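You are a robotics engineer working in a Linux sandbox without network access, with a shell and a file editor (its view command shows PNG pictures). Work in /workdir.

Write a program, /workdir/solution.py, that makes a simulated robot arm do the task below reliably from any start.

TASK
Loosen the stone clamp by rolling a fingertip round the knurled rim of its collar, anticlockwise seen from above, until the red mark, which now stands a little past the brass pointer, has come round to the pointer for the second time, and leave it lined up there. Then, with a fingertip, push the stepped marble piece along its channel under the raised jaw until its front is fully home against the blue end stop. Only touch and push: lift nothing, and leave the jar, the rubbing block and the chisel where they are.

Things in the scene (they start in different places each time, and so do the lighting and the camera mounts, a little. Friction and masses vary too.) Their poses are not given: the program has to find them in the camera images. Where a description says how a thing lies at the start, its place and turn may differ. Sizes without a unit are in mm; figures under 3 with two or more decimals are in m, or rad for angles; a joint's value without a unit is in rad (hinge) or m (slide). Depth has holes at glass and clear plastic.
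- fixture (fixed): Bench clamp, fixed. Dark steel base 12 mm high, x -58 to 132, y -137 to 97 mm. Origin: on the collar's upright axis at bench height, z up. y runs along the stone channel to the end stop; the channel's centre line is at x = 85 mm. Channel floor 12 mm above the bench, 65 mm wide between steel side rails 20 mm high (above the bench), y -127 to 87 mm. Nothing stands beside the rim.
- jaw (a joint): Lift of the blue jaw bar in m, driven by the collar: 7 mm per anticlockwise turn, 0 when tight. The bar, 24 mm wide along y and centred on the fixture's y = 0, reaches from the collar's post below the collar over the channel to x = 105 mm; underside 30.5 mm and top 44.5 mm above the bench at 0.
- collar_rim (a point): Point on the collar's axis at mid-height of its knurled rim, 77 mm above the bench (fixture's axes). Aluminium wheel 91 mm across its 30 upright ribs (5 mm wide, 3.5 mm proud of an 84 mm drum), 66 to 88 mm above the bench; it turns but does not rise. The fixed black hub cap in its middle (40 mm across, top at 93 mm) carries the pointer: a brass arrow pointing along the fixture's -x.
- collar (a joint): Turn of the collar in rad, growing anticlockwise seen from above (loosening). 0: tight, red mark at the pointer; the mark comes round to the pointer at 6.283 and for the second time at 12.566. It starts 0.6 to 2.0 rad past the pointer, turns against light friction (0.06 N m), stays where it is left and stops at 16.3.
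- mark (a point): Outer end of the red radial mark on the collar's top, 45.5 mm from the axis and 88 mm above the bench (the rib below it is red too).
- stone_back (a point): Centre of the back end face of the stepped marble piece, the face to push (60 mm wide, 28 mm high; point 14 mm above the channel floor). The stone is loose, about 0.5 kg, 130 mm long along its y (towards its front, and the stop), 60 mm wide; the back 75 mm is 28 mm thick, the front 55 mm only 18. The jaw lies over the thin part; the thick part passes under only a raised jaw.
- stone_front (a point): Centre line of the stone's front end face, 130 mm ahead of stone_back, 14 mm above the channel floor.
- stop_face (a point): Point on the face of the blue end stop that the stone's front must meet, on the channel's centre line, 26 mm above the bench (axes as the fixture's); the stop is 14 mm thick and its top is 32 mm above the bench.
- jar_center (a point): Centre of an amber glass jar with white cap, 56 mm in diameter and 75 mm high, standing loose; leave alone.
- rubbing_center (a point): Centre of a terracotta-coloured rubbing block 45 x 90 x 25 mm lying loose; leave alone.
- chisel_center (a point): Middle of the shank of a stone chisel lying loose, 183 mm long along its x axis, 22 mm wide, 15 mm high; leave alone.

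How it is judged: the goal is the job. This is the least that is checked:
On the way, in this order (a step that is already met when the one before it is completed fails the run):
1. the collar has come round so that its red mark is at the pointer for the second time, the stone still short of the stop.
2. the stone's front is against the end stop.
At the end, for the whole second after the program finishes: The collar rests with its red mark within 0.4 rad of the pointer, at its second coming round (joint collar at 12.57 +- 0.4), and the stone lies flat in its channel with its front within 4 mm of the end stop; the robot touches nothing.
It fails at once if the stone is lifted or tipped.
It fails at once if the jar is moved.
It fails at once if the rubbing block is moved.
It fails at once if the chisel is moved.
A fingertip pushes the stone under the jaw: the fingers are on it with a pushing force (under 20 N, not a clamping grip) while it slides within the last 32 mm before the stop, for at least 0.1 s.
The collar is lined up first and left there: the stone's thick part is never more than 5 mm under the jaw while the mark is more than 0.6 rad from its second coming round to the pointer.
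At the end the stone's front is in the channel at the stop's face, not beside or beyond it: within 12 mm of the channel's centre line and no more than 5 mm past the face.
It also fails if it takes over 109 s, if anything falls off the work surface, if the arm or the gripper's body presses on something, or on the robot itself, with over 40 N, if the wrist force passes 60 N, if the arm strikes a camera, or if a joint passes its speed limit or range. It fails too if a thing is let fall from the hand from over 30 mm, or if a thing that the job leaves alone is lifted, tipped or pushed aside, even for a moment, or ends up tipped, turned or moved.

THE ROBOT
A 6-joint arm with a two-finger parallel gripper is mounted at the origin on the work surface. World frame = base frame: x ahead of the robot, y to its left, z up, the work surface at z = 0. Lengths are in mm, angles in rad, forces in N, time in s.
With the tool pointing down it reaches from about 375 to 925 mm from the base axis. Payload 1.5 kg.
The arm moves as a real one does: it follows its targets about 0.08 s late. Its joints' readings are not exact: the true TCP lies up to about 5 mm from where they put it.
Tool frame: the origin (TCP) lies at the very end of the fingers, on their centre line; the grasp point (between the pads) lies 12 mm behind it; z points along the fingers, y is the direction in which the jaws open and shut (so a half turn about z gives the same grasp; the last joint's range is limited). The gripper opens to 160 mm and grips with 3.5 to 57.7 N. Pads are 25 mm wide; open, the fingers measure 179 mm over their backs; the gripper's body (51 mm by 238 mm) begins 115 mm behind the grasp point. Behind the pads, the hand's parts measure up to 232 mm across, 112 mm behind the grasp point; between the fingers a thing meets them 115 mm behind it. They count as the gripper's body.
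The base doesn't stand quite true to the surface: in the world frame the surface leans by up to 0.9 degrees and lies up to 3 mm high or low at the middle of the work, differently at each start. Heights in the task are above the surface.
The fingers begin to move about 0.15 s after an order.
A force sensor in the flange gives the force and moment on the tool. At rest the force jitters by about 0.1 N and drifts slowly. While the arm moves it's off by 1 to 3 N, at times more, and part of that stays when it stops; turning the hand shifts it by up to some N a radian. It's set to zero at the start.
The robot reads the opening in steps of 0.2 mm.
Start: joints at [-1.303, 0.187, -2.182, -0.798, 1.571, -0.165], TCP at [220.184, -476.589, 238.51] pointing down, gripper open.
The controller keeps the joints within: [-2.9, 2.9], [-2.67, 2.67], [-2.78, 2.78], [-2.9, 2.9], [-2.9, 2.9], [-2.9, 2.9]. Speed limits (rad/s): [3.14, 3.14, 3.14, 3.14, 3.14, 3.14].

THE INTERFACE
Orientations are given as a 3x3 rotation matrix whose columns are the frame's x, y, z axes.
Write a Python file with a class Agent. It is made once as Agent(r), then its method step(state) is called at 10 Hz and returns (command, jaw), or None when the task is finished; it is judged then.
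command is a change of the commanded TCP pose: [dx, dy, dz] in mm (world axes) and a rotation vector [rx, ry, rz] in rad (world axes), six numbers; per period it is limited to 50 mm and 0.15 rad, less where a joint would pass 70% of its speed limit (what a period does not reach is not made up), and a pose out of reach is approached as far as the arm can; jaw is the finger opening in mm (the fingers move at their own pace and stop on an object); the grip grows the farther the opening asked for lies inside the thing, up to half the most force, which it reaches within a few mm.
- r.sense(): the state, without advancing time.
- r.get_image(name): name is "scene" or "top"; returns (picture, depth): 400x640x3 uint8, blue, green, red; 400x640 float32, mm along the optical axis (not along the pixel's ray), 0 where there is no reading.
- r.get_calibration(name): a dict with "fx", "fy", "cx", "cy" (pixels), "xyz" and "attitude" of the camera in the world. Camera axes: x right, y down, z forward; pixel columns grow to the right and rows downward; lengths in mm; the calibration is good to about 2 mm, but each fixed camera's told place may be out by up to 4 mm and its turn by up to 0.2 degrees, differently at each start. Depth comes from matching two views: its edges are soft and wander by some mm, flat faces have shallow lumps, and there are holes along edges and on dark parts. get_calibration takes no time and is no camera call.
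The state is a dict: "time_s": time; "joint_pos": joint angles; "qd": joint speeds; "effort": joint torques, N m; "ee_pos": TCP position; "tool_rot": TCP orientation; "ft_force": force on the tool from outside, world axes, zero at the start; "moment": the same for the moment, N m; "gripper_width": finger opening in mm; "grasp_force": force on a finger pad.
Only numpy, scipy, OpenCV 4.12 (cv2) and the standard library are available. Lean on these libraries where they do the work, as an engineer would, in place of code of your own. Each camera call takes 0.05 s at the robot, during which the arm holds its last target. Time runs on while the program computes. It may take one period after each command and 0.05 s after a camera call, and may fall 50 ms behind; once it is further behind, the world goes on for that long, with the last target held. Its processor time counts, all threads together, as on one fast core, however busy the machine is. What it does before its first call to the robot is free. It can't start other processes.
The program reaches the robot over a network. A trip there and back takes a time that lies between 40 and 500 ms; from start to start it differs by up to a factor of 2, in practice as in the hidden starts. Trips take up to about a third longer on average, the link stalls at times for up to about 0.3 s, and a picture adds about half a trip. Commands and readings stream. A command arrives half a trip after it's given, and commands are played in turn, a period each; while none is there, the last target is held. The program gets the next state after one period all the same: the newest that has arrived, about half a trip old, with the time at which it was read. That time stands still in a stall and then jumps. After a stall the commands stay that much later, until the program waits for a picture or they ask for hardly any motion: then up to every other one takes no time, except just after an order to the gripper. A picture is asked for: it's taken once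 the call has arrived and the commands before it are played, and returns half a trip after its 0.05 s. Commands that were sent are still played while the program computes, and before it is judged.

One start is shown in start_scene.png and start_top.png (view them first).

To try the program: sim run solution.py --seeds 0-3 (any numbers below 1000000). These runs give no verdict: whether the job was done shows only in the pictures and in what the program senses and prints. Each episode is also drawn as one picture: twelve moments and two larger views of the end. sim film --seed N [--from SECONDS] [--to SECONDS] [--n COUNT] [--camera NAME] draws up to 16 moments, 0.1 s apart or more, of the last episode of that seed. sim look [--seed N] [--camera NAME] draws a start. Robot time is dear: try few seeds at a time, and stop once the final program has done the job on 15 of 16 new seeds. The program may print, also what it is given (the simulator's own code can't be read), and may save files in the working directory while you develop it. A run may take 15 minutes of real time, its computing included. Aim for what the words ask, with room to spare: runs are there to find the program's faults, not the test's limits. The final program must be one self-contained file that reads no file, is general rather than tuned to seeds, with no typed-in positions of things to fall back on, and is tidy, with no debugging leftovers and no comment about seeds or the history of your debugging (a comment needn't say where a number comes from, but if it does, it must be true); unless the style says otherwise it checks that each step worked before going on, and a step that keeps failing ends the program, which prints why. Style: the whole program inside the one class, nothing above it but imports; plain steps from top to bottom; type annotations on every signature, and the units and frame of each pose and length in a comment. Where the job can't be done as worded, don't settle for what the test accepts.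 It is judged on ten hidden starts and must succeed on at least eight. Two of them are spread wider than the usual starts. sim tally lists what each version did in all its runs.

View /workdir/start_scene.png

View /workdir/start_top.png

```bash
cd /workdir; ls -la; sim --help; sim run --help; sim look --help; sim film --help; python3 --version; nproc
```

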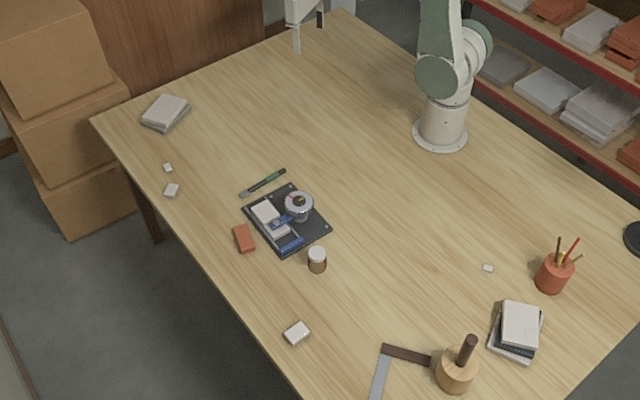

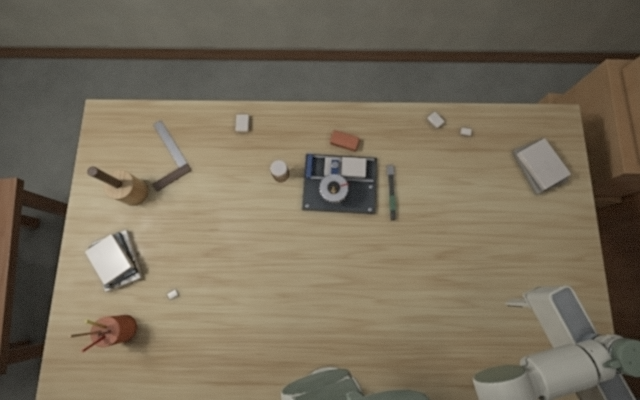

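```text
total 664
drwxr-xr-x  3 agent agent   4096 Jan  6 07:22 .
drwxr-xr-x 23 root  root    4096 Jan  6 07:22 ..
drwxr-xr-x  2 agent agent   4096 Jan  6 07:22 pics
-rw-r--r--  1 agent agent 359369 Jan  1  1970 start_scene.png
-rw-r--r--  1 agent agent 304510 Jan  1  1970 start_top.png
usage: sim [-h] {run,look,film,tally} ...

positional arguments:
  {run,look,film,tally}

options:
  -h, --help            show this help message and exit
usage: sim run [-h] [--seeds SEEDS] [--film] program

positional arguments:
  program

options:
  -h, --help     show this help message and exit
  --seeds SEEDS
  --film
usage: sim look [-h] [--seed SEED] [--camera CAMERA]

options:
  -h, --help       show this help message and exit
  --seed SEED
  --camera CAMERA
usage: sim film [-h] [--seed SEED] [--from START] [--to STOP] [--n N]
                [--camera CAMERA]

options:
  -h, --help       show this help message and exit
  --seed SEED
  --from START
  --to STOP
  --n N
  --camera CAMERA
Python 3.13.15
4
```

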